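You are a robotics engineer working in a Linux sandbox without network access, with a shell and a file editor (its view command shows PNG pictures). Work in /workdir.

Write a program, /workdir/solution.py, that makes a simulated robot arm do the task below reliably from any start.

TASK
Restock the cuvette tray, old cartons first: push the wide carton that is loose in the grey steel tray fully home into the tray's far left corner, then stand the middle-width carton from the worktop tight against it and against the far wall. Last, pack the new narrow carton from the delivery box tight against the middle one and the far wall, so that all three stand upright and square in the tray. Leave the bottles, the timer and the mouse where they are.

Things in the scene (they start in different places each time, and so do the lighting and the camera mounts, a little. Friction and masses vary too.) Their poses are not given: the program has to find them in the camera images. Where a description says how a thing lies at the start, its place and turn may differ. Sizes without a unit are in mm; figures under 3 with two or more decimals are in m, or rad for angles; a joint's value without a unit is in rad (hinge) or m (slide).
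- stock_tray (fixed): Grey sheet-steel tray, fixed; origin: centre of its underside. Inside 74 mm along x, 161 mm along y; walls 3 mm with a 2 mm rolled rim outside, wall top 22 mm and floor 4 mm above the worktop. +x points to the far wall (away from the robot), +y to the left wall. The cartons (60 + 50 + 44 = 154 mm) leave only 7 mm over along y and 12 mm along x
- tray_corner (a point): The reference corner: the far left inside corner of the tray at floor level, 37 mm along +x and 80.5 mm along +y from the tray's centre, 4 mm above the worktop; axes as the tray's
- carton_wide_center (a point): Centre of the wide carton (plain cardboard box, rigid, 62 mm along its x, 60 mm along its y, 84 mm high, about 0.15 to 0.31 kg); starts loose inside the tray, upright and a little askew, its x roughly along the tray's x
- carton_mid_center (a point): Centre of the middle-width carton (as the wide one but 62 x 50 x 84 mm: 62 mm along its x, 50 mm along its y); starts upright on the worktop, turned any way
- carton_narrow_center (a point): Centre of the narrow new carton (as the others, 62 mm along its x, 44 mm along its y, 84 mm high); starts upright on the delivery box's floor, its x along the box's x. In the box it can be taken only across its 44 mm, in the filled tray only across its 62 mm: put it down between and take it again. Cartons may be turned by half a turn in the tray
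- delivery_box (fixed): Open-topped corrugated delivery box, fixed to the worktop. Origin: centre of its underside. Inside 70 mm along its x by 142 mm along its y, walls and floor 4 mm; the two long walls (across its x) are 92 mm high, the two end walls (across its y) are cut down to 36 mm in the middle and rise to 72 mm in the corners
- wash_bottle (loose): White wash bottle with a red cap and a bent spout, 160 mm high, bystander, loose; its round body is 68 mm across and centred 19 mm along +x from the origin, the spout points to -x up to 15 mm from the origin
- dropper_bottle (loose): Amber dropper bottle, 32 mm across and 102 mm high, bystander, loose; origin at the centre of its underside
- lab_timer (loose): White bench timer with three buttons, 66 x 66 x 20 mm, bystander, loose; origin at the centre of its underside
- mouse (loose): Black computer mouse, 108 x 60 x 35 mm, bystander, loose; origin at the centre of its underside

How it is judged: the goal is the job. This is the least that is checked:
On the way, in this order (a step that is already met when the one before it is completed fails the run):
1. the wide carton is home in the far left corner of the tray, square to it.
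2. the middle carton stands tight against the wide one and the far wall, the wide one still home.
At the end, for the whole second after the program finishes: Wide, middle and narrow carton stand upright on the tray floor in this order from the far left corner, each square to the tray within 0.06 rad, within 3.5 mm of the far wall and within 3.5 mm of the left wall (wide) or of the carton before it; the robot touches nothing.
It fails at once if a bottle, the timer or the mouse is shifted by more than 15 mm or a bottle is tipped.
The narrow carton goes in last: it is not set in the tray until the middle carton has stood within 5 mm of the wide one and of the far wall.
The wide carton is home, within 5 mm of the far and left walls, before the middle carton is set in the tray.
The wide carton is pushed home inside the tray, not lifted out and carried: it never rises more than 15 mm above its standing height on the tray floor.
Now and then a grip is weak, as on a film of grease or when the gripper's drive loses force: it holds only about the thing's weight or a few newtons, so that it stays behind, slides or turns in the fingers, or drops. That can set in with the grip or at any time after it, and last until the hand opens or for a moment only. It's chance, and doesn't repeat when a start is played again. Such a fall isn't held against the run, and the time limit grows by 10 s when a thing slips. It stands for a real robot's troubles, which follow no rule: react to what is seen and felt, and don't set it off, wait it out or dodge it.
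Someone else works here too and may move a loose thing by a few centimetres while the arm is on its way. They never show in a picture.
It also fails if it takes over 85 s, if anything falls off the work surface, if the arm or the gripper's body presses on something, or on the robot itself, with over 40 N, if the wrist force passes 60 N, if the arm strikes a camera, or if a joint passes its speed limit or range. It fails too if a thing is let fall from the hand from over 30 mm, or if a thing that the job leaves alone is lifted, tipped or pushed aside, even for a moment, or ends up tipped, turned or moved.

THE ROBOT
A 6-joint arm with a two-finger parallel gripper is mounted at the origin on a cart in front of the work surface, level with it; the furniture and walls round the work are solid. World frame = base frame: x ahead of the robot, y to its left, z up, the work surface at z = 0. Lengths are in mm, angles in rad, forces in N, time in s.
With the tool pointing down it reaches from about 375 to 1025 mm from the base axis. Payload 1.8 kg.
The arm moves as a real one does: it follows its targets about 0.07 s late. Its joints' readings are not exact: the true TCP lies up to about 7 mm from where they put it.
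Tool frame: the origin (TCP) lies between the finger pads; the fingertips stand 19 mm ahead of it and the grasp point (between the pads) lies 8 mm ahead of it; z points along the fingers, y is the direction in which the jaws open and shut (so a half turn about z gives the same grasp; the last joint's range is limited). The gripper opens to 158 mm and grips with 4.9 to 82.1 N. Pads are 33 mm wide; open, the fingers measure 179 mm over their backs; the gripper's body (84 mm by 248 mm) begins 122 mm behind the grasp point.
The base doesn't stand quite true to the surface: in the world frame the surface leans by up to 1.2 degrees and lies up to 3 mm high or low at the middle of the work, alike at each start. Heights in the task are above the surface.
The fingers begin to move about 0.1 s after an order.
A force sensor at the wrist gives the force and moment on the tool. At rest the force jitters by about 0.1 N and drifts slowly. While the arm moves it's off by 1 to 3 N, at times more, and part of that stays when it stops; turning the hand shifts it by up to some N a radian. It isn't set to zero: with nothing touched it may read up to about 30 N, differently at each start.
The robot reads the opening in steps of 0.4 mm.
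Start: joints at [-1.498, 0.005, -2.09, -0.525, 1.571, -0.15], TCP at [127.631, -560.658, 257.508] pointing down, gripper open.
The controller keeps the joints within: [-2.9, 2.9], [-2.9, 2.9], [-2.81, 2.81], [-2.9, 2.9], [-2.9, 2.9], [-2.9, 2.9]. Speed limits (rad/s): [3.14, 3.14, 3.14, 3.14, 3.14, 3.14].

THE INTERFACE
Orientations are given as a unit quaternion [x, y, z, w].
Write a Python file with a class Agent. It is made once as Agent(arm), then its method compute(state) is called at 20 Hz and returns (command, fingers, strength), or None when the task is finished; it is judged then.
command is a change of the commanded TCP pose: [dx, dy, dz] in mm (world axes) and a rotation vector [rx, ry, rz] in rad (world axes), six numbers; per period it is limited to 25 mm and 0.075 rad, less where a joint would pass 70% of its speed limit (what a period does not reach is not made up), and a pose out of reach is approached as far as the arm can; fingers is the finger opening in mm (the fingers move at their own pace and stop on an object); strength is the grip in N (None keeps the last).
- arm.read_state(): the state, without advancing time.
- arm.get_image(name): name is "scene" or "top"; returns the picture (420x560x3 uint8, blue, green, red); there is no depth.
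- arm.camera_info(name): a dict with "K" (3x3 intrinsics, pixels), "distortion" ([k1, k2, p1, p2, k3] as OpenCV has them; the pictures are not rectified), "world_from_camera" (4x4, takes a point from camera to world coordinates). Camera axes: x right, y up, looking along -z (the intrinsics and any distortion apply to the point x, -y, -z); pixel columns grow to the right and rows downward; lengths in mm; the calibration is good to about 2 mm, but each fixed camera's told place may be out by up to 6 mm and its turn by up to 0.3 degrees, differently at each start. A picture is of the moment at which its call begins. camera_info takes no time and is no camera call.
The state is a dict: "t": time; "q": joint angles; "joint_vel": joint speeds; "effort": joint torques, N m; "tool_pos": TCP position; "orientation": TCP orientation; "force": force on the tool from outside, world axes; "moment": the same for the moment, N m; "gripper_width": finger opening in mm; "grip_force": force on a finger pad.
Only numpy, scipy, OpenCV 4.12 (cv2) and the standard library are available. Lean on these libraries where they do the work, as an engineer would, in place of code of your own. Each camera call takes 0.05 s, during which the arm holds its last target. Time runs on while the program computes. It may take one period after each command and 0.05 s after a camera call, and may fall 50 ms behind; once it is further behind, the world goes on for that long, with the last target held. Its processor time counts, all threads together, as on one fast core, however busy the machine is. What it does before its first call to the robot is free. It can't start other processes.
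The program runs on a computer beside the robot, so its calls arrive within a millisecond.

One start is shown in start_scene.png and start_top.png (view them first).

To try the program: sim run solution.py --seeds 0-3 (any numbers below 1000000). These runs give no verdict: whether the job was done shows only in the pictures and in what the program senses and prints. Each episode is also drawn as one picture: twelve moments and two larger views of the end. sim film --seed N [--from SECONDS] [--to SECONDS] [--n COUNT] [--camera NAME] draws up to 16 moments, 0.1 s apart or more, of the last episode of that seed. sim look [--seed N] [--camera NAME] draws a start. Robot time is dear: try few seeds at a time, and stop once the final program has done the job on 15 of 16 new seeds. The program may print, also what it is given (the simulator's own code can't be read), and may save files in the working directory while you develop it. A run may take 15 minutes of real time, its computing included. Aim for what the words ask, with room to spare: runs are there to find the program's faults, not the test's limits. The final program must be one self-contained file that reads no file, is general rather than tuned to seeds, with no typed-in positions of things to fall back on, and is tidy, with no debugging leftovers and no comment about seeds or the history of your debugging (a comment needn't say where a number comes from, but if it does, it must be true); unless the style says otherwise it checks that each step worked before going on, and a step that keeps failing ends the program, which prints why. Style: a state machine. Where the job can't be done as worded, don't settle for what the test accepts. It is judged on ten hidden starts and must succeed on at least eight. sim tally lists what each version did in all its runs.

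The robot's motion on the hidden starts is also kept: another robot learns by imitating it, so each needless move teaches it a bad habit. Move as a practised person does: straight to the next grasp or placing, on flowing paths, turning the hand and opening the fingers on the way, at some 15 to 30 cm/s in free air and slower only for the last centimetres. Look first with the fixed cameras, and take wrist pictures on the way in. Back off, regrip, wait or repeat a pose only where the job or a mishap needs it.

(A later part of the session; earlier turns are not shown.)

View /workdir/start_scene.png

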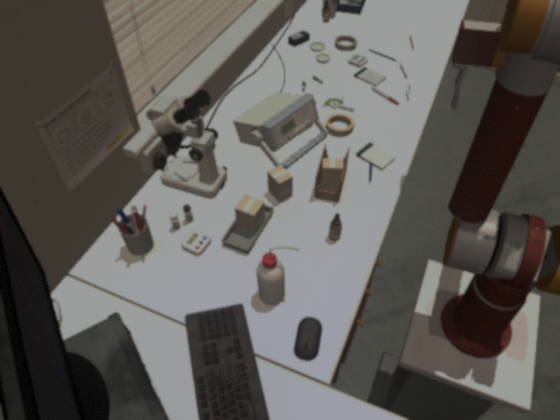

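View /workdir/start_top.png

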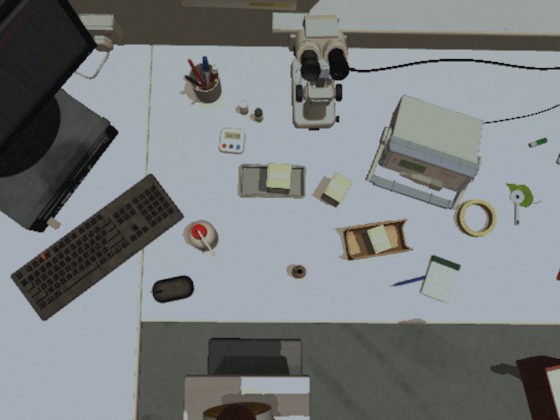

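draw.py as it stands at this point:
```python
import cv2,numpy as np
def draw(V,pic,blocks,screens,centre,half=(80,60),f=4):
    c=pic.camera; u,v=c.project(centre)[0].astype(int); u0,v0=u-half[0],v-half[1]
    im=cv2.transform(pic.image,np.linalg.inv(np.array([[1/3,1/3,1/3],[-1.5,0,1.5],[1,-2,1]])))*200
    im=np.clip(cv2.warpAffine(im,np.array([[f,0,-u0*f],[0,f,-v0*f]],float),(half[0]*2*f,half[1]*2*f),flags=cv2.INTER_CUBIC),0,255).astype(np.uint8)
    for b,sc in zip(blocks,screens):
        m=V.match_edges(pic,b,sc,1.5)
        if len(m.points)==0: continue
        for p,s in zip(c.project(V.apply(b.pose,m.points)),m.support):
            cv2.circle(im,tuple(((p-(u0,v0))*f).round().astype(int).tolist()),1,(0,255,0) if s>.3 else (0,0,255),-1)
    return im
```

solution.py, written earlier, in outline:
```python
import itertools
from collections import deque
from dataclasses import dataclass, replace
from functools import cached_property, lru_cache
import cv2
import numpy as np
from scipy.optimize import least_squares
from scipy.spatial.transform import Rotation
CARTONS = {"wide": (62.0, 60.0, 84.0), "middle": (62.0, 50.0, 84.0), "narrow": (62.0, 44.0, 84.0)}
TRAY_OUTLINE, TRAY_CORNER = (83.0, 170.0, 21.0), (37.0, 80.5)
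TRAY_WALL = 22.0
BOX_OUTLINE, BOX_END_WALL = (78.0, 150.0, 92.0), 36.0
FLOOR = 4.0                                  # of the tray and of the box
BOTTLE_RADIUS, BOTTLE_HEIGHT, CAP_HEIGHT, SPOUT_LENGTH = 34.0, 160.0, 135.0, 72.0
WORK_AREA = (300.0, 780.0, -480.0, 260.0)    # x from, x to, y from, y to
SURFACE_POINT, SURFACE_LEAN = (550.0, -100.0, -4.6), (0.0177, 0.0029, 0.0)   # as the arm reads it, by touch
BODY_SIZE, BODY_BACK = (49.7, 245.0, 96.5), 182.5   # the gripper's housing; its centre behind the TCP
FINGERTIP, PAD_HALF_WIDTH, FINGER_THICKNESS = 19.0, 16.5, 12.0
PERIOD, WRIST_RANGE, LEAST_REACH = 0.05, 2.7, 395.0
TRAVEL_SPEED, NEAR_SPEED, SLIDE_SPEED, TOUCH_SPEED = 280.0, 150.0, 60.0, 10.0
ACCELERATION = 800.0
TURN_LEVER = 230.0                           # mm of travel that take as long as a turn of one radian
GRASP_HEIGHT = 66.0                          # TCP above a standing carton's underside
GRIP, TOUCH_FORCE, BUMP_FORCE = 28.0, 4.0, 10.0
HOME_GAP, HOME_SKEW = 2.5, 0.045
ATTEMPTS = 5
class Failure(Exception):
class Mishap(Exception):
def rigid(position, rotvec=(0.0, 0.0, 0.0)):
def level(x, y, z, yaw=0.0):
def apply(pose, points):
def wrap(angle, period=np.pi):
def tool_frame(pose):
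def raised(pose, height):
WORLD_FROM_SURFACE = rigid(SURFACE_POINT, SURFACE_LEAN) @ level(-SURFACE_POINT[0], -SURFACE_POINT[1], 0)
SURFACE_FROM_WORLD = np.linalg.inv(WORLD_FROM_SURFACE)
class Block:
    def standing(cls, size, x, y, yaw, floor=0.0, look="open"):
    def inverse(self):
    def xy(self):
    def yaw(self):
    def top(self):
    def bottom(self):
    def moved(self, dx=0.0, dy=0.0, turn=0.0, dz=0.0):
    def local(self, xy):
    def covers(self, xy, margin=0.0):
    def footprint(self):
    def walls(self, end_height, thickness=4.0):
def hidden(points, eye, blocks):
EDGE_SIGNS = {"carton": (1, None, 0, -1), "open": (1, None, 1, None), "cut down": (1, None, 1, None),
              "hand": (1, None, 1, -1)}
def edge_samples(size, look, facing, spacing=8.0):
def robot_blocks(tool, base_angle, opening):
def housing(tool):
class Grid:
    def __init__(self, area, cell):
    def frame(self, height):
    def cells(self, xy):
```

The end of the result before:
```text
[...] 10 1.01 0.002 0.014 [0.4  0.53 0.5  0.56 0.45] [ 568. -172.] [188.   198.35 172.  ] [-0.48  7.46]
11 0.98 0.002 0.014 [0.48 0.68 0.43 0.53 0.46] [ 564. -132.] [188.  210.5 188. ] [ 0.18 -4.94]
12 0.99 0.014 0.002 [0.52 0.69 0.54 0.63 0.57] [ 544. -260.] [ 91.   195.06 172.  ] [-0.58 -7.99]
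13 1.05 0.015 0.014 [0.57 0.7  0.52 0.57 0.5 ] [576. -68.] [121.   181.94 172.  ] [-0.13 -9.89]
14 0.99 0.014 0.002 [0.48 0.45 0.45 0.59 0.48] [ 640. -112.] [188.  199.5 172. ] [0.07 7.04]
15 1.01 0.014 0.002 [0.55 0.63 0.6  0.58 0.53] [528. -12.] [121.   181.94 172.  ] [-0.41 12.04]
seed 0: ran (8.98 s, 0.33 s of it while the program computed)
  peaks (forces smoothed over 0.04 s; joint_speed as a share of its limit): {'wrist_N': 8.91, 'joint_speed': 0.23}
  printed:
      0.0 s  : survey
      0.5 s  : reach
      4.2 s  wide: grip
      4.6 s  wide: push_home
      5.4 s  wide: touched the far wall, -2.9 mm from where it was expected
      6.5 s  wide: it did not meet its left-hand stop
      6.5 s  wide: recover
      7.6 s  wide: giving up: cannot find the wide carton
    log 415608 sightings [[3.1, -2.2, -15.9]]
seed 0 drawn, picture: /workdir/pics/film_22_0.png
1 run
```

```bash
cd /workdir; cat > an.py <<'E'
import pickle,sys,numpy as np,cv2
import solution as V
from solution import *
from draw import draw
np.set_printoptions(precision=1,suppress=True,linewidth=200)
def L(k): return pickle.load(open('data/run_%s.pkl'%k,'rb'))
def trace(d,a,b):
    f0=None
    for r in d['log']:
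        if a<=r['t']<=b:
            if f0 is None: f0=r['force'];m0=r['moment']
            print('%.2f'%r['t'],r['sent'],r['pos']-r['sent'],r['force']-f0,((r['moment']-m0)*100).round(),'w%.1f g%.1f cpu%d'%(r['gripper_width'],r['grip_force'],r['cpu']*1e3),[m[2] for m in d['msgs'] if abs(m[0]-r['t'])<.01] or '')
def pics(d):
    cs={n:Camera(n,d['ci'][n]) for n in d['ci']}; out=[]
    for (n,st,im),T in zip(d['ims'],d['tools']):
        out.append(Picture(cs[n],cs[n].develop(im),T,robot_blocks(T,st['q'][0],st['gripper_width'])))
    for n,c in cs.items(): c.correct(d['err'][n])
    return out
def fits(d,a=0.1,b=99,show=True):
    P=pics(d); tiles=[]
    for t,ids,bl,r in d['fits']:
        if a<=t<=b:
            B=[Block(*x) for x in bl]; print('%.2f'%t,ids,B[0].size,B[0].pose[:3,3],'yaw %.2f'%B[0].yaw,r[0].round(3).tolist(),'q%.2f'%r[1],r[2])
            if show:
              for i,x in zip(ids,B):
                im=draw(V,P[i],[x],[[]],x.pose[:3,3],*(((100,75),1.5) if False else ((40,30),4) if x.look!='hand' else ((80,60),2))); cv2.putText(im,'%.1f q%.2f'%(t,r[1]),(3,14),0,.5,(255,0,0)); tiles.append(im)
    if tiles:
        tiles=tiles[:36]; tiles+=[tiles[0]*0]*(-len(tiles)%6)
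        cv2.imwrite('z.png',cv2.vconcat([cv2.hconcat(tiles[i:i+6]) for i in range(0,len(tiles),6)]))
if __name__=='__main__':
    d=L(sys.argv[1]); {'t':trace,'f':fits}[sys.argv[2]](d,*map(float,sys.argv[3:]))
E
python3 an.py 415608 t 2.5 7; python3 an.py 415608 f
```

View /workdir/z.png

```text
2.53 [ 506.  -205.3  202.1] [-25.6 -21.7   6.9] [0. 0. 0.] [0. 0. 0.] w97.9 g0.0 cpu0 
2.58 [ 516.1 -195.9  199.7] [-25.6 -21.8   7. ] [2.4 0.2 0.2] [ 0. -1. -0.] w97.9 g0.0 cpu0 
2.63 [ 526.3 -186.6  197.3] [-25.5 -21.9   7.2] [ 3.2  0.  -0.4] [-0. -1.  0.] w97.9 g0.0 cpu0 
2.68 [ 536.4 -177.3  194.7] [-25.5 -21.9   7.3] [ 3.1  0.8 -1.5] [ 0. -0.  1.] w97.9 g0.0 cpu0 
2.73 [ 546.5 -167.9  192.2] [-25.5 -22.    7.4] [ 4.5  1.8 -2.5] [ 0. -1.  1.] w97.9 g0.0 cpu0 
2.78 [ 556.6 -158.6  189.5] [-25.5 -22.    7.7] [ 5.3  0.6 -2.5] [ 1. -0. -0.] w97.9 g0.0 cpu0 
2.83 [ 566.7 -149.4  186.7] [-25.4 -22.1   7.8] [ 3.7  1.8 -0.2] [ 1. -1.  1.] w97.9 g0.0 cpu0 
2.88 [ 576.8 -140.1  183.8] [-25.4 -22.1   8. ] [ 3.5 -1.3  0.1] [ 1. -1. -0.] w97.9 g0.0 cpu0 
2.93 [ 586.9 -130.8  180.8] [-25.3 -22.2   8.3] [ 3.5  1.3 -0. ] [ 2. -1. -0.] w97.9 g0.0 cpu0 
2.98 [ 596.9 -121.6  177.6] [-25.2 -22.2   8.6] [ 3.5 -1.3  0.5] [ 2. -1.  1.] w97.9 g0.0 cpu2 
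3.08 [ 606.9 -112.4  174.1] [-21.1 -16.1   6.7] [ 5.   6.2 -0.9] [ 60. -16.   3.] w97.9 g0.0 cpu4 
3.18 [ 616.1 -102.7  170.5] [-19.7 -18.    7.8] [ 6.   3.6 -1.2] [ 45. -34.   4.] w97.9 g0.0 cpu12 
3.23 [625.1 -93.1 166.5] [-24.1 -24.8  10.5] [-2.2 -5.2  0.3] [-49.  69.   0.] w97.9 g0.0 cpu5 
3.28 [633.7 -83.9 162.2] [-21.  -24.7  12. ] [ 7.5 -2.   0.4] [-15. -34.  -0.] w97.9 g0.0 cpu0 
3.33 [641.6 -75.4 157.7] [-20.3 -22.   12.2] [ 3.1  0.5 -1.1] [15. 10.  0.] w97.9 g0.0 cpu0 
3.38 [648.9 -68.6 153. ] [-18.8 -19.3  12.2] [ 4.1  0.9 -1.2] [ 13. -14.   1.] w97.9 g0.0 cpu0 
3.43 [654.6 -63.3 148.1] [-16.8 -16.4  12.2] [3.1 0.5 1.3] [1. 2. 1.] w97.9 g0.0 cpu0 
3.48 [658.5 -59.8 142.7] [-13.1 -11.9  12.8] [ 4.4  3.1 -1. ] [ 15. -10.   1.] w97.9 g0.0 cpu0 
3.53 [660.7 -57.8 136.5] [-8.9 -7.8 14.1] [ 5.7  1.9 -1.9] [ 18. -13.  -0.] w97.9 g0.0 cpu0 
3.58 [661.6 -56.9 129.6] [-5.2 -5.  15.9] [4.5 1.2 0. ] [ 11. -13.   1.] w97.9 g0.0 cpu0 
3.63 [661.8 -56.7 122.2] [-2.4 -3.  17.5] [ 3.4  1.  -1.4] [ 10. -11.   0.] w97.9 g0.0 cpu0 
3.68 [661.8 -56.7 114.7] [-0.7 -1.9 18.5] [ 3.1  1.  -0.2] [11.  3.  1.] w97.9 g0.0 cpu0 
3.73 [661.8 -56.7 107.2] [ 1.2 -2.2 19.7] [ 4.1  0.7 -0.2] [ 7. -7.  1.] w97.9 g0.0 cpu0 
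3.78 [661.8 -56.7  99.7] [ 2.6 -3.2 21.1] [ 3.9 -0.6  1.7] [-4. -4. -0.] w97.9 g0.0 cpu0 
3.83 [661.8 -56.7  92.2] [ 2.9 -3.2 21.3] [ 4.9 -0.2  0.9] [-1. -5.  1.] w97.9 g0.0 cpu0 
3.88 [661.8 -56.7  85.2] [ 2.5 -2.9 20.3] [ 4.3  0.7 -0.7] [ 6. -0.  1.] w97.9 g0.0 cpu0 
3.93 [661.8 -56.7  79.1] [ 2.1 -3.1 18.5] [ 2.6  1.2 -1.6] [4. 2. 2.] w97.9 g0.0 cpu0 
3.98 [661.8 -56.7  74.5] [ 2.  -3.5 15.8] [2.5 0.3 0.2] [-1. -2.  1.] w97.9 g0.0 cpu0 
4.03 [661.8 -56.7  71.7] [ 1.8 -3.4 11.8] [ 2.9  0.7 -0.2] [ 1. -1.  1.] w97.9 g0.0 cpu0 
4.08 [661.8 -56.7  70.4] [ 1.4 -3.2  7.4] [ 4.  -0.5 -1. ] [ 3. -3.  1.] w97.9 g0.0 cpu0 
4.13 [661.8 -56.7  70. ] [ 0.6 -3.2  3.7] [ 3.5 -1.4 -1.9] [ 2. -0.  0.] w97.9 g0.0 cpu0 
4.18 [661.8 -56.7  70. ] [ 0.2 -3.2  1.7] [ 3.4 -0.3 -1.6] [1. 2. 1.] w97.9 g0.0 cpu0 ['grip']
4.23 [661.8 -56.7  70. ] [ 0.5 -2.9  1.6] [ 3.4  0.1 -0.8] [3. 1. 1.] w97.9 g0.0 cpu1 
4.28 [661.8 -56.7  70. ] [ 1.2 -2.7  2.3] [3.6 0.4 0. ] [2. 1. 2.] w97.9 g0.0 cpu0 
4.33 [661.8 -56.7  70. ] [ 1.7 -2.4  2.6] [3.9 0.6 0.1] [ 3. -9.  0.] w91.4 g0.0 cpu0 
4.38 [661.8 -56.7  70. ] [ 1.2 -2.3  2.1] [ 3.   0.7 -0.8] [ 2. -2.  0.] w79.6 g0.0 cpu0 
4.43 [661.8 -56.7  70. ] [ 0.5 -1.9  1.7] [ 1.5  1.4 -1.9] [20. 33.  4.] w65.5 g0.3 cpu0 
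4.48 [661.8 -56.7  70. ] [ 0.5 -1.9  1.6] [ 3.9  0.4 -2. ] [1. 7. 3.] w62.3 g27.7 cpu0 
4.53 [661.8 -56.7  70. ] [ 0.4 -1.9  1.6] [ 3.9  0.6 -1.3] [  2. -14.  -1.] w62.3 g27.7 cpu0 
4.58 [661.9 -56.5  70. ] [ 0.3 -2.2  1.6] [ 3.7  0.4 -0.3] [ 5.  6. -0.] w62.3 g27.7 cpu0 ['push_home']
4.63 [662.2 -55.5  70. ] [ 0.1 -3.1  1.5] [ 3.7  0.4 -0.3] [ 1.  6. -1.] w62.3 g27.7 cpu0 
4.68 [662.7 -53.8  70. ] [-0.5 -4.9  1.5] [ 3.4 -0.1 -0.1] [5. 6. 3.] w62.3 g27.7 cpu0 
4.73 [663.4 -51.4  70.1] [-1.2 -7.1  1.5] [ 3.5 -1.2  0.2] [-25.   9.   3.] w62.3 g27.7 cpu0 
4.78 [664.3 -48.6  70.1] [-1.9 -8.8  1.5] [ 3.  -1.7 -0.4] [-28.  10.   2.] w62.3 g27.7 cpu0 
4.83 [665.2 -45.7  70.1] [-2.5 -9.6  1.5] [ 3.5 -2.3 -1. ] [-46.   7.   2.] w62.3 g27.7 cpu0 
4.88 [666.  -42.8  70.2] [-3.1 -9.1  1.4] [ 3.4 -2.   1.9] [-38.  16.   3.] w62.3 g27.7 cpu0 
4.93 [666.9 -40.   70.2] [-3.2 -8.7  1.4] [3.3 0.  3.1] [-31.  30.   5.] w62.3 g27.7 cpu0 
4.98 [667.7 -37.4  70.3] [-2.9 -8.3  1.4] [ 3.8 -1.4  1.7] [-36.  24.   4.] w62.3 g27.7 cpu0 
5.03 [668.3 -35.6  70.3] [-2.1 -6.9  1.4] [ 3.4 -1.3 -0.6] [-29.  18.   4.] w62.3 g27.7 cpu0 
5.08 [668.6 -34.5  70.3] [-1.4 -4.8  1.3] [ 3.5 -0.6 -1. ] [-22.  13.   3.] w62.3 g27.7 cpu0 
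5.13 [668.7 -34.1  70.3] [-0.7 -2.8  1.3] [ 2.4 -0.2 -0.7] [-16.  17.   4.] w62.3 g27.7 cpu0 
5.18 [668.7 -34.1  70.3] [-0.4 -1.9  1.3] [ 1.9 -1.3  1.3] [-35.  60.   0.] w62.3 g27.7 cpu0 
5.23 [668.8 -34.1  70.3] [-0.5 -1.8  1.3] [ 0.9 -1.4  2.6] [-34.  85.   1.] w62.3 g27.7 cpu0 
5.28 [669.1 -34.1  70.3] [-0.7 -1.8  1.3] [ 0.7 -1.3  2.7] [-31.  87.   1.] w62.3 g27.7 cpu0 
5.33 [669.4 -34.2  70.3] [-1.  -1.7  1.3] [-0.2 -1.2  3.5] [-31. 110.  -1.] w62.3 g27.7 cpu0 
5.38 [668.2 -35.9  71.6] [ 0.3 -0.1  0. ] [-2.  -0.8  5.3] [-22. 160.  -3.] w62.3 g27.7 cpu0 ['touched the far wall, -2.9 mm from where it was expected']
5.43 [668.2 -35.9  71.6] [ 0.4 -0.1 -0. ] [-3.2 -0.5  6.4] [-14. 196.  -7.] w62.3 g27.7 cpu0 
5.48 [668.2 -35.6  71.6] [ 0.3 -0.3 -0. ] [-2.  -0.9  5.9] [-25. 152.  -9.] w62.3 g27.7 cpu0 
5.53 [668.3 -35.1  71.6] [ 0.2 -0.8  0. ] [-1.8 -0.9  5.8] [-24. 145.  -9.] w62.3 g27.7 cpu0 
5.58 [668.4 -34.5  71.6] [ 0.1 -1.5  0. ] [-1.8 -0.8  5.9] [-24. 148.  -9.] w62.3 g27.7 cpu0 
5.63 [668.6 -33.7  71.6] [-0.1 -2.2  0. ] [-1.9 -0.8  5.9] [-25. 146.  -8.] w62.3 g27.7 cpu0 
5.68 [668.7 -33.1  71.6] [-0.2 -2.8  0. ] [-1.8 -0.8  6. ] [-23. 146.  -7.] w62.3 g27.7 cpu0 
5.73 [668.8 -32.6  71.6] [-0.3 -3.3 -0. ] [-1.7 -1.1  6.1] [-26. 146.  -9.] w62.3 g27.7 cpu0 
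5.78 [668.9 -32.1  71.6] [-0.4 -3.8 -0. ] [-1.4 -1.9  5.6] [-44. 140.  -6.] w62.3 g27.7 cpu0 
5.83 [669.  -31.6  71.6] [-0.5 -4.2  0. ] [-1.1 -2.3  5. ] [-59. 132.  -6.] w62.3 g27.7 cpu0 
5.88 [669.1 -31.1  71.6] [-0.6 -4.6  0. ] [-0.9 -2.7  5.2] [-65. 126.  -6.] w62.3 g27.7 cpu0 
5.93 [669.2 -30.6  71.6] [-0.6 -4.9  0. ] [-0.2 -2.7  4.9] [-77. 117. -10.] w62.3 g27.7 cpu0 
5.98 [669.3 -30.2  71.6] [-0.6 -5.   0.1] [ 0.  -2.8  4.6] [-81. 104. -11.] w62.3 g27.7 cpu0 
6.03 [669.4 -29.7  71.6] [-0.6 -5.   0.1] [ 0.3 -2.7  3.9] [-76.  90. -11.] w62.3 g27.7 cpu0 
6.08 [669.5 -29.2  71.6] [-0.5 -4.4  0. ] [ 1.7 -1.6  1.6] [-58.  47.  -6.] w62.3 g27.7 cpu0 
6.13 [669.6 -28.7  71.6] [-0.4 -3.5  0. ] [ 2.2 -1.5  0.5] [-47.  15.  -4.] w62.3 g27.7 cpu0 
6.18 [669.7 -28.2  71.6] [-0.4 -3.1  0.1] [ 3.1 -1.6  0.1] [-65.   2.  -8.] w62.3 g27.7 cpu0 
6.23 [669.8 -27.7  71.6] [-0.4 -3.5  0.1] [ 2.9 -2.3  0. ] [-75.   6.  -6.] w62.3 g27.7 cpu0 
6.28 [669.9 -27.3  71.6] [-0.5 -3.9  0.1] [ 2.3 -3.   0.5] [-90.  12.  -8.] w62.3 g27.7 cpu0 
6.33 [669.9 -26.9  71.6] [-0.5 -4.   0.2] [ 2.3 -3.5  0.8] [-111.   20.  -10.] w62.3 g27.7 cpu0 
6.38 [670.  -26.8  71.6] [-0.6 -4.1  0.2] [ 2.1 -3.9  1. ] [-124.   29.  -12.] w62.3 g27.6 cpu0 
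6.43 [670.  -26.7  71.6] [-0.6 -4.1  0.2] [ 1.8 -4.3  1.2] [-134.   34.  -10.] w62.3 g27.6 cpu0 
6.48 [669.5 -30.7  71.8] [0. 0. 0.] [ 1.7 -4.6  1.4] [-144.   38.  -14.] w62.3 g27.6 cpu0 ['it did not meet its left-hand stop', 'recover']
6.53 [669.5 -30.7  71.8] [0.  0.1 0. ] [ 1.9 -4.7  1.5] [-147.   38.  -12.] w62.3 g27.6 cpu0 
6.58 [669.5 -30.7  71.8] [-0. -0.  0.] [ 2.1 -4.4  1. ] [-138.   24.  -14.] w62.3 g27.6 cpu0 
6.63 [669.5 -30.7  71.8] [ 0.5  3.7 -0.3] [ 4.1  1.3 -0.1] [ 16. -10.  -1.] w68.8 g0.0 cpu0 
6.68 [669.5 -30.7  72.1] [ 0.   5.7 -1. ] [ 4.3  3.9 -0.1] [46.  2.  1.] w79.2 g0.0 cpu0 
6.73 [669.5 -30.7  73.2] [ 0.1  4.2 -1.9] [ 3.4  0.1 -0.6] [-2. -1.  1.] w83.5 g0.0 cpu0 
6.78 [669.5 -30.7  75.6] [ 0.2  2.3 -3.6] [ 3.3 -2.2 -0.7] [-27.  -1.  -0.] w85.3 g0.0 cpu0 
6.83 [669.5 -30.7  79.8] [-0.1  3.3 -7. ] [ 4.1  0.3 -0.4] [ 4. -5.  1.] w85.7 g0.0 cpu0 
6.88 [669.5 -30.7  85.6] [ -0.9   4.2 -11.3] [ 4.1  2.  -0.4] [18. -4.  1.] w86.0 g0.0 cpu0 
6.93 [669.5 -30.7  92.4] [ -1.9   3.  -15. ] [ 2.9  0.8 -1.2] [-0.  4.  1.] w86.0 g0.0 cpu0 
6.98 [669.5 -30.7  99.8] [ -2.1   1.6 -16.9] [ 3.5  0.  -1.4] [-4.  4.  0.] w86.0 g0.0 cpu0 
3.18 [2, 3] (49.7, 245.0, 96.5) [ 576.1 -144.8  370.4] yaw -1.71 [3.116, -2.248, -0.016, 1.749] q0.46 94
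3.23 [2, 3] (62.0, 60.0, 84.0) [664.9 -59.   46. ] yaw 3.00 [0.009, 0.046, 0.001] q0.56 90
7.58 [4, 5] (62.0, 60.0, 84.0) [ 714.7 -112.5   42. ] yaw 2.96 [-3.117, -1.296, -0.007] q0.16 72
7.58 [4, 5] (62.0, 60.0, 84.0) [724.4 -47.5  42. ] yaw 1.35 [0.71, 2.683, -0.049] q0.15 72
7.58 [4, 5] (62.0, 60.0, 84.0) [722.7 -47.6  42. ] yaw 2.92 [6.75, 2.333, -0.05] q0.14 71
7.58 [4, 5] (62.0, 60.0, 84.0) [730.7 -31.4  42. ] yaw 2.92 [3.488, -2.307, -0.044] q0.09 60
```

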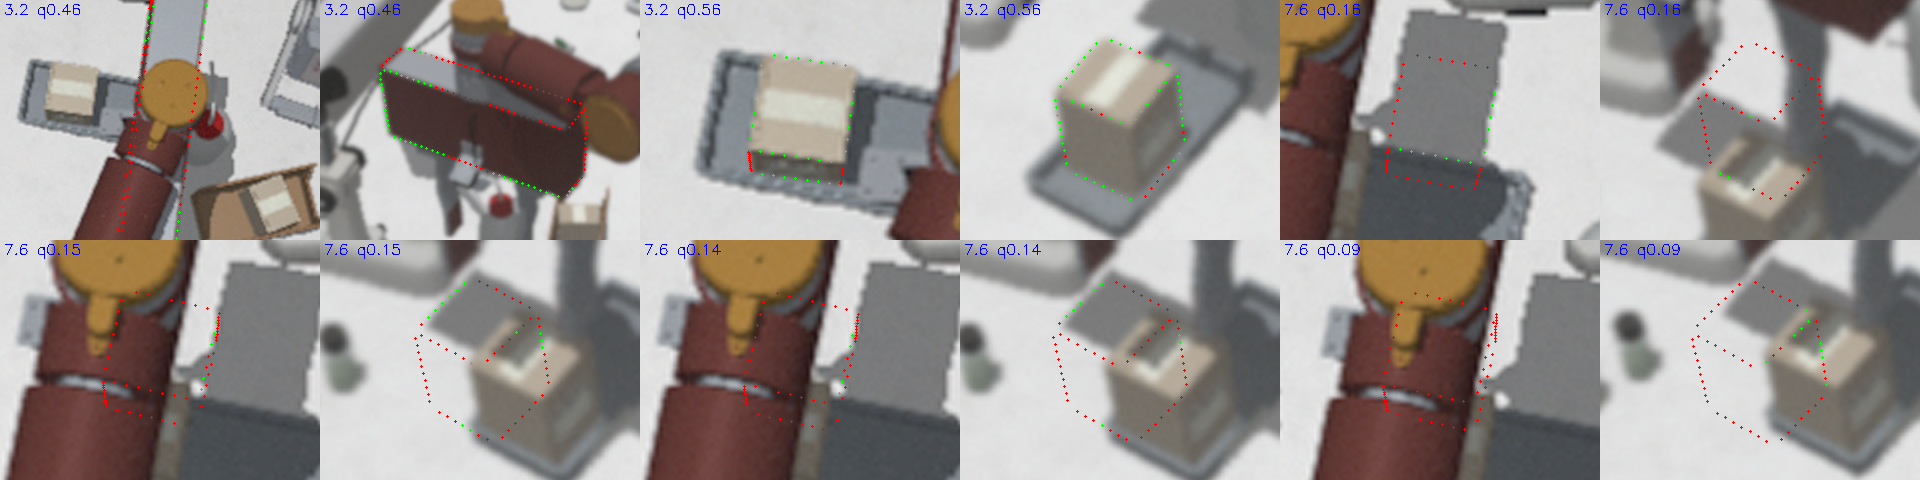

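```bash
cd /workdir; cat > probe4.py <<'E'
exec(open('probe2.py').read().replace('class Agent','class A0'))
class Agent(A0):
    def run(s):
        for i in range(12): yield np.zeros(6)
        yield from s.go([600,-50,230],-np.pi/2,v=450); yield from s.wait(8)
        for ax in (1,0,2):
            e=np.eye(3)[ax]
            for step,n in ((.5,14),(0,4),(-1,1),(0,10),(-.5,14),(0,4),(2,1),(0,10)):
                for i in range(n):
                    s.p=s.p+step*e; yield np.r_[step*e,0,0,0]
        pickle.dump(s.log,open('data/p4.pkl','wb'))
E
sim run probe4.py --seeds 0; python3 -c "
import pickle,numpy as np
from scipy.spatial.transform import Rotation as R
np.set_printoptions(precision=2,suppress=True,linewidth=200)
L=pickle.load(open('data/p4.pkl','rb'))
for st,p,w in L[:14:2]+L[-185::2]: print('%.2f'%st['t'],p,st['tool_pos']-p,st['force'],(R.from_quat(st['orientation'])*R.from_euler('xz',[np.pi,-np.pi/2]).inv()).as_rotvec()*1e3)
"
```

```text
seed 0: ran (13.5 s)
  peaks (forces smoothed over 0.04 s; joint_speed as a share of its limit): {'wrist_N': 1.85, 'joint_speed': 0.34}
seed 0 drawn, picture: /workdir/pics/film_23_0.png
1 run
0.00 [ 127.58 -558.62  256.06] [0. 0. 0.] [  5.91  11.53 -19.33] [  6.95  -0.39 223.96]
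0.10 [ 127.58 -558.62  256.06] [-0.01 -0.01  0.  ] [  5.82  11.44 -19.24] [  6.97  -0.35 223.93]
0.20 [ 127.58 -558.62  256.06] [-0.07 -0.09  0.09] [  5.57  11.55 -19.37] [  6.77  -0.28 223.83]
0.30 [ 127.58 -558.62  256.06] [-0.02 -0.05  0.07] [  5.8   11.51 -19.31] [  6.84  -0.35 223.89]
0.40 [ 127.58 -558.62  256.06] [-0.02 -0.1   0.09] [  5.72  11.51 -19.2 ] [  6.78  -0.3  223.89]
0.50 [ 127.58 -558.62  256.06] [-0.06 -0.09  0.08] [  5.77  11.42 -19.28] [  6.8   -0.29 223.86]
0.60 [ 127.58 -558.62  256.06] [ 0.02 -0.08  0.1 ] [  5.8   11.38 -19.32] [  6.76  -0.36 223.9 ]
3.00 [598.14 -52.01 230.1 ] [-4.75 -3.68  2.24] [  5.95  10.58 -18.79] [-4.88  1.15  3.44]
3.10 [600. -50. 230.] [-1.87 -1.78  1.69] [  7.26  12.76 -19.15] [-5.44  1.69  1.27]
3.20 [600. -50. 230.] [-0.79 -1.65  1.33] [  5.99  11.13 -19.57] [-6.44  1.89  0.09]
3.30 [600. -50. 230.] [-0.46 -1.7   1.51] [  6.21  11.49 -19.36] [-6.77  1.25  0.13]
3.40 [600. -50. 230.] [-0.29 -1.98  1.53] [  5.97  11.   -19.27] [-7.13  1.21 -0.13]
3.50 [600. -50. 230.] [-0.17 -1.78  1.45] [  6.1   11.73 -19.44] [-6.83  1.27  0.11]
3.60 [600. -49. 230.] [-0.1  -2.91  1.42] [  5.79  11.5  -19.61] [-6.93  1.26 -0.75]
3.70 [600. -48. 230.] [-0.04 -3.2   1.42] [  5.99  11.23 -19.24] [-6.93  1.24 -1.15]
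3.80 [600. -47. 230.] [ 0.05 -3.12  1.43] [  6.22  11.24 -19.25] [-6.96  1.23 -0.92]
3.90 [600. -46. 230.] [ 0.15 -2.98  1.44] [  6.15  11.14 -19.75] [-6.91  1.19 -0.69]
4.00 [600. -45. 230.] [ 0.23 -2.87  1.43] [  5.66  11.61 -19.45] [-6.93  1.19 -0.49]
4.10 [600. -44. 230.] [ 0.32 -2.78  1.43] [  6.18  11.25 -19.37] [-6.94  1.19 -0.28]
4.20 [600. -43. 230.] [ 0.4  -2.75  1.42] [  6.31  11.2  -19.09] [-6.96  1.2  -0.22]
4.30 [600. -43. 230.] [ 0.49 -1.9   1.48] [  6.22  11.71 -19.3 ] [-6.74  1.03  0.16]
4.40 [600. -43. 230.] [ 0.47 -2.11  1.42] [  5.94  11.3  -19.37] [-7.03  1.18 -0.1 ]
4.50 [600. -44. 230.] [ 0.47 -1.02  1.44] [  6.28  11.48 -19.53] [-6.9   1.14  0.03]
4.60 [600. -44. 230.] [ 0.46 -1.03  1.42] [  6.27  11.58 -19.44] [-6.9   1.18  0.03]
4.70 [600. -44. 230.] [ 0.48 -1.1   1.45] [  6.03  11.24 -19.33] [-6.98  1.13 -0.08]
4.80 [600. -44. 230.] [ 0.45 -0.99  1.42] [  6.17  11.51 -19.5 ] [-6.88  1.18  0.06]
4.90 [600. -44. 230.] [ 0.46 -1.08  1.44] [  6.23  11.3  -19.4 ] [-6.98  1.17  0.66]
5.00 [600.  -44.5 230. ] [ 0.47 -0.54  1.43] [  6.19  11.32 -19.39] [-6.93  1.14  1.1 ]
5.10 [600.  -45.5 230. ] [0.48 0.47 1.43] [  5.93  11.57 -19.61] [-6.86  1.16  2.79]
5.20 [600.  -46.5 230. ] [0.4  0.34 1.47] [  6.07  10.78 -19.7 ] [-6.96  1.12  2.66]
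5.30 [600.  -47.5 230. ] [ 0.25 -0.12  1.43] [  6.39  11.36 -19.55] [-6.91  1.2   1.93]
5.40 [600.  -48.5 230. ] [ 0.13 -0.72  1.44] [  5.81  11.87 -19.85] [-6.98  1.22  1.04]
5.50 [600.  -49.5 230. ] [ 0.03 -1.07  1.46] [  5.77  11.23 -19.34] [-6.94  1.2   0.43]
5.60 [600.  -50.5 230. ] [-0.08 -1.33  1.45] [  5.99  11.49 -19.22] [-6.95  1.21  0.04]
5.70 [600. -51. 230.] [-0.17 -1.96  1.47] [  6.05  11.3  -19.13] [-6.99  1.2  -0.31]
5.80 [600. -51. 230.] [-0.21 -2.16  1.42] [  6.32  11.52 -19.32] [-6.91  1.28 -0.47]
5.90 [600. -49. 230.] [-0.19 -4.22  1.46] [  6.21  11.18 -19.17] [-6.99  1.22 -0.49]
6.00 [600. -49. 230.] [-0.19 -4.08  1.45] [  6.38  11.73 -19.26] [-6.85  1.22 -0.28]
6.10 [600. -49. 230.] [-0.21 -4.22  1.44] [  6.26  11.63 -19.24] [-7.01  1.26 -1.89]
6.20 [600. -49. 230.] [-0.22 -4.15  1.41] [  6.15  11.58 -19.29] [-6.89  1.28 -2.5 ]
6.30 [600. -49. 230.] [-0.21 -4.14  1.44] [  6.03  11.43 -19.38] [-6.9   1.24 -2.91]
6.40 [600. -49. 230.] [-0.18 -4.14  1.46] [  6.09  11.07 -19.53] [-7.23  1.23 -3.01]
6.50 [601. -49. 230.] [-1.11 -3.16  1.44] [  5.76  11.6  -19.47] [-6.89  1.22 -1.87]
6.60 [602. -49. 230.] [-1.79 -2.41  1.4 ] [  5.56  11.33 -19.5 ] [-6.93  1.28 -0.97]
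6.70 [603. -49. 230.] [-1.32 -2.19  1.51] [  6.69  11.35 -19.  ] [-7.07  0.83 -0.5 ]
6.80 [604. -49. 230.] [-0.77 -2.05  1.69] [  5.85  11.39 -19.39] [-7.15  0.26 -0.12]
6.90 [605. -49. 230.] [-0.49 -2.01  1.67] [  5.7   11.49 -18.81] [-7.19  0.08  0.01]
7.00 [606. -49. 230.] [-0.27 -2.04  1.69] [  5.93  11.65 -19.2 ] [-7.23 -0.18  0.01]
7.10 [607. -49. 230.] [-0.1  -2.08  1.75] [  6.05  11.7  -19.1 ] [-7.32 -0.5   0.02]
7.20 [607. -49. 230.] [ 0.68 -2.18  1.78] [  6.14  11.57 -19.29] [-7.34 -0.7  -0.14]
7.30 [607. -49. 230.] [ 0.67 -2.07  1.77] [  6.13  11.71 -19.39] [-7.25 -0.68  0.01]
7.40 [606. -49. 230.] [ 1.62 -2.16  1.74] [  6.04  11.48 -19.18] [-7.37 -0.58 -0.09]
7.50 [606. -49. 230.] [ 1.63 -2.14  1.76] [  6.06  11.44 -19.34] [-7.34 -0.64 -0.08]
7.60 [606. -49. 230.] [ 1.64 -2.15  1.77] [  6.05  11.54 -19.44] [-7.35 -0.65 -0.06]
7.70 [606. -49. 230.] [ 1.64 -2.16  1.78] [  6.08  11.48 -19.4 ] [-7.34 -0.67 -0.13]
7.80 [606. -49. 230.] [ 1.65 -2.12  1.76] [  6.21  11.68 -19.4 ] [-7.32 -0.65 -0.01]
7.90 [605.5 -49.  230. ] [ 2.12 -2.17  1.74] [  6.45  11.67 -19.05] [-7.32 -0.71 -0.15]
8.00 [604.5 -49.  230. ] [ 1.49 -1.81  1.13] [  5.63  11.3  -19.57] [-7.09  0.78 -0.13]
8.10 [603.5 -49.  230. ] [ 1.19 -1.53  1.31] [  6.24  11.54 -19.07] [-7.12  0.62 -0.14]
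8.20 [602.5 -49.  230. ] [ 1.09 -1.18  1.56] [  5.93  11.74 -19.2 ] [-7.06  0.4   0.  ]
8.30 [601.5 -49.  230. ] [ 0.95 -1.02  1.58] [  6.47  11.18 -19.24] [-7.12  0.59  0.47]
8.40 [600.5 -49.  230. ] [ 0.86 -0.7   1.55] [  6.18  11.24 -18.93] [-7.01  0.81  1.3 ]
8.50 [599.5 -49.  230. ] [ 0.76 -0.45  1.47] [  6.25  11.51 -19.27] [-6.91  1.17  2.  ]
8.60 [599. -49. 230.] [ 0.21 -0.27  1.44] [  6.16  11.21 -19.49] [-6.93  1.4   2.45]
8.70 [599. -49. 230.] [ 0.09 -0.2   1.47] [  6.4   11.61 -19.22] [-6.63  1.23  2.54]
8.80 [601. -49. 230.] [-2.01 -1.11  1.45] [  6.46  11.3  -19.45] [-7.04  1.39  1.24]
8.90 [601. -49. 230.] [-2.02 -0.92  1.46] [  6.2   11.78 -19.43] [-6.71  1.32  1.41]
9.00 [601. -49. 230.] [-2.01 -1.44  1.49] [  5.91  11.08 -19.45] [-7.01  1.44  0.69]
9.10 [601. -49. 230.] [-0.93 -1.8   2.19] [  5.94  11.37 -19.06] [-7.21 -0.09  0.46]
9.20 [601. -49. 230.] [-0.54 -1.99  1.85] [  6.16  11.21 -19.52] [-7.08  0.48  0.32]
9.30 [601. -49. 230.] [-0.33 -2.08  1.54] [  6.07  11.32 -19.4 ] [-6.99  0.96  0.25]
9.40 [601. -49. 231.] [-0.37 -2.1   0.55] [  5.79  11.38 -19.17] [-6.81  1.91  0.22]
9.50 [601. -49. 232.] [-0.22 -2.12 -0.05] [  5.93  11.44 -19.3 ] [-6.53  2.78  0.22]
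9.60 [601. -49. 233.] [-0.16 -2.12 -0.7 ] [  6.4   11.31 -19.  ] [-6.3   3.76  0.27]
9.70 [601. -49. 234.] [-0.32 -2.09 -1.59] [  6.11  11.35 -19.35] [-6.    5.27  0.23]
9.80 [601. -49. 235.] [-0.54 -2.13 -1.82] [  5.88  11.41 -19.63] [-5.95  5.83  0.13]
9.90 [601. -49. 236.] [-0.09 -2.15 -0.6 ] [  5.65  11.72 -19.55] [-6.4   3.51  0.26]
10.00 [601. -49. 237.] [ 0.08 -2.18  0.18] [  6.1   11.8  -19.51] [-6.69  2.18  0.21]
10.10 [601. -49. 237.] [ 0.17 -2.21  1.39] [  6.31  11.42 -19.11] [-6.92  1.19  0.22]
10.20 [601. -49. 237.] [ 0.02 -2.17  1.33] [  5.96  11.63 -19.58] [-6.91  1.41  0.25]
10.30 [601. -49. 236.] [ 0.13 -2.22  2.48] [  6.21  11.27 -19.17] [-6.98  1.09 -0.33]
10.40 [601. -49. 236.] [ 0.07 -2.19  2.36] [  5.99  11.56 -19.42] [-6.9   1.34 -0.31]
10.50 [601. -49. 236.] [ 0.17 -2.2   2.48] [  6.24  11.48 -19.07] [-6.95  1.06 -0.3 ]
10.60 [601. -49. 236.] [ 0.07 -2.18  2.37] [  6.31  11.46 -19.29] [-6.89  1.32 -0.28]
10.70 [601. -49. 236.] [ 0.12 -2.15  2.43] [  6.43  11.43 -19.13] [-6.92  1.18 -0.21]
10.80 [601.  -49.  235.5] [ 0.06 -2.19  2.87] [  5.96  11.34 -19.38] [-6.92  1.33 -0.3 ]
10.90 [601.  -49.  234.5] [ 0.57 -2.31  4.22] [  6.41  11.25 -19.62] [-7.33 -0.52 -0.31]
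11.00 [601.  -49.  233.5] [ 1.44 -2.49  5.56] [  6.36  11.35 -18.9 ] [-8.22 -4.09 -0.23]
11.10 [601.  -49.  232.5] [ 0.5  -2.34  3.91] [  6.01  10.64 -19.84] [-7.57 -1.13 -0.32]
11.20 [601.  -49.  231.5] [ 0.11 -2.15  2.81] [  5.63  11.92 -19.71] [-7.05  0.46 -0.2 ]
11.30 [601.  -49.  230.5] [ 0.21 -2.25  2.57] [  5.79  11.03 -19.08] [-7.15  0.49 -0.31]
11.40 [601.  -49.  229.5] [ 0.11 -2.19  2.28] [  6.04  11.22 -19.46] [-7.    0.9  -0.26]
11.50 [601. -49. 229.] [ 0.06 -2.16  1.63] [  6.11  11.42 -20.11] [-6.87  1.16 -0.26]
11.60 [601. -49. 229.] [-0.14 -2.16  1.17] [  5.88  11.46 -19.46] [-6.86  1.79 -0.29]
11.70 [601. -49. 231.] [ 0.01 -2.16 -0.62] [  6.02  11.3  -19.05] [-6.92  1.32 -0.24]
11.80 [601. -49. 231.] [-0.12 -2.13 -0.82] [  6.1   11.51 -19.3 ] [-6.81  1.74 -0.7 ]
11.90 [601. -49. 231.] [-0.01 -2.19 -0.64] [  6.36  11.31 -19.26] [-6.94  1.38 -0.77]
12.00 [601. -49. 231.] [-0.18 -2.1  -0.8 ] [  6.35  11.32 -19.49] [-6.7   2.07 -0.65]
12.10 [601. -49. 231.] [-0.77 -1.97 -1.25] [  6.22  11.49 -19.64] [-6.28  4.06 -0.65]
12.20 [601. -49. 231.] [-1.12 -1.94 -1.27] [  6.3   11.17 -19.28] [-6.13  4.88 -0.73]
```

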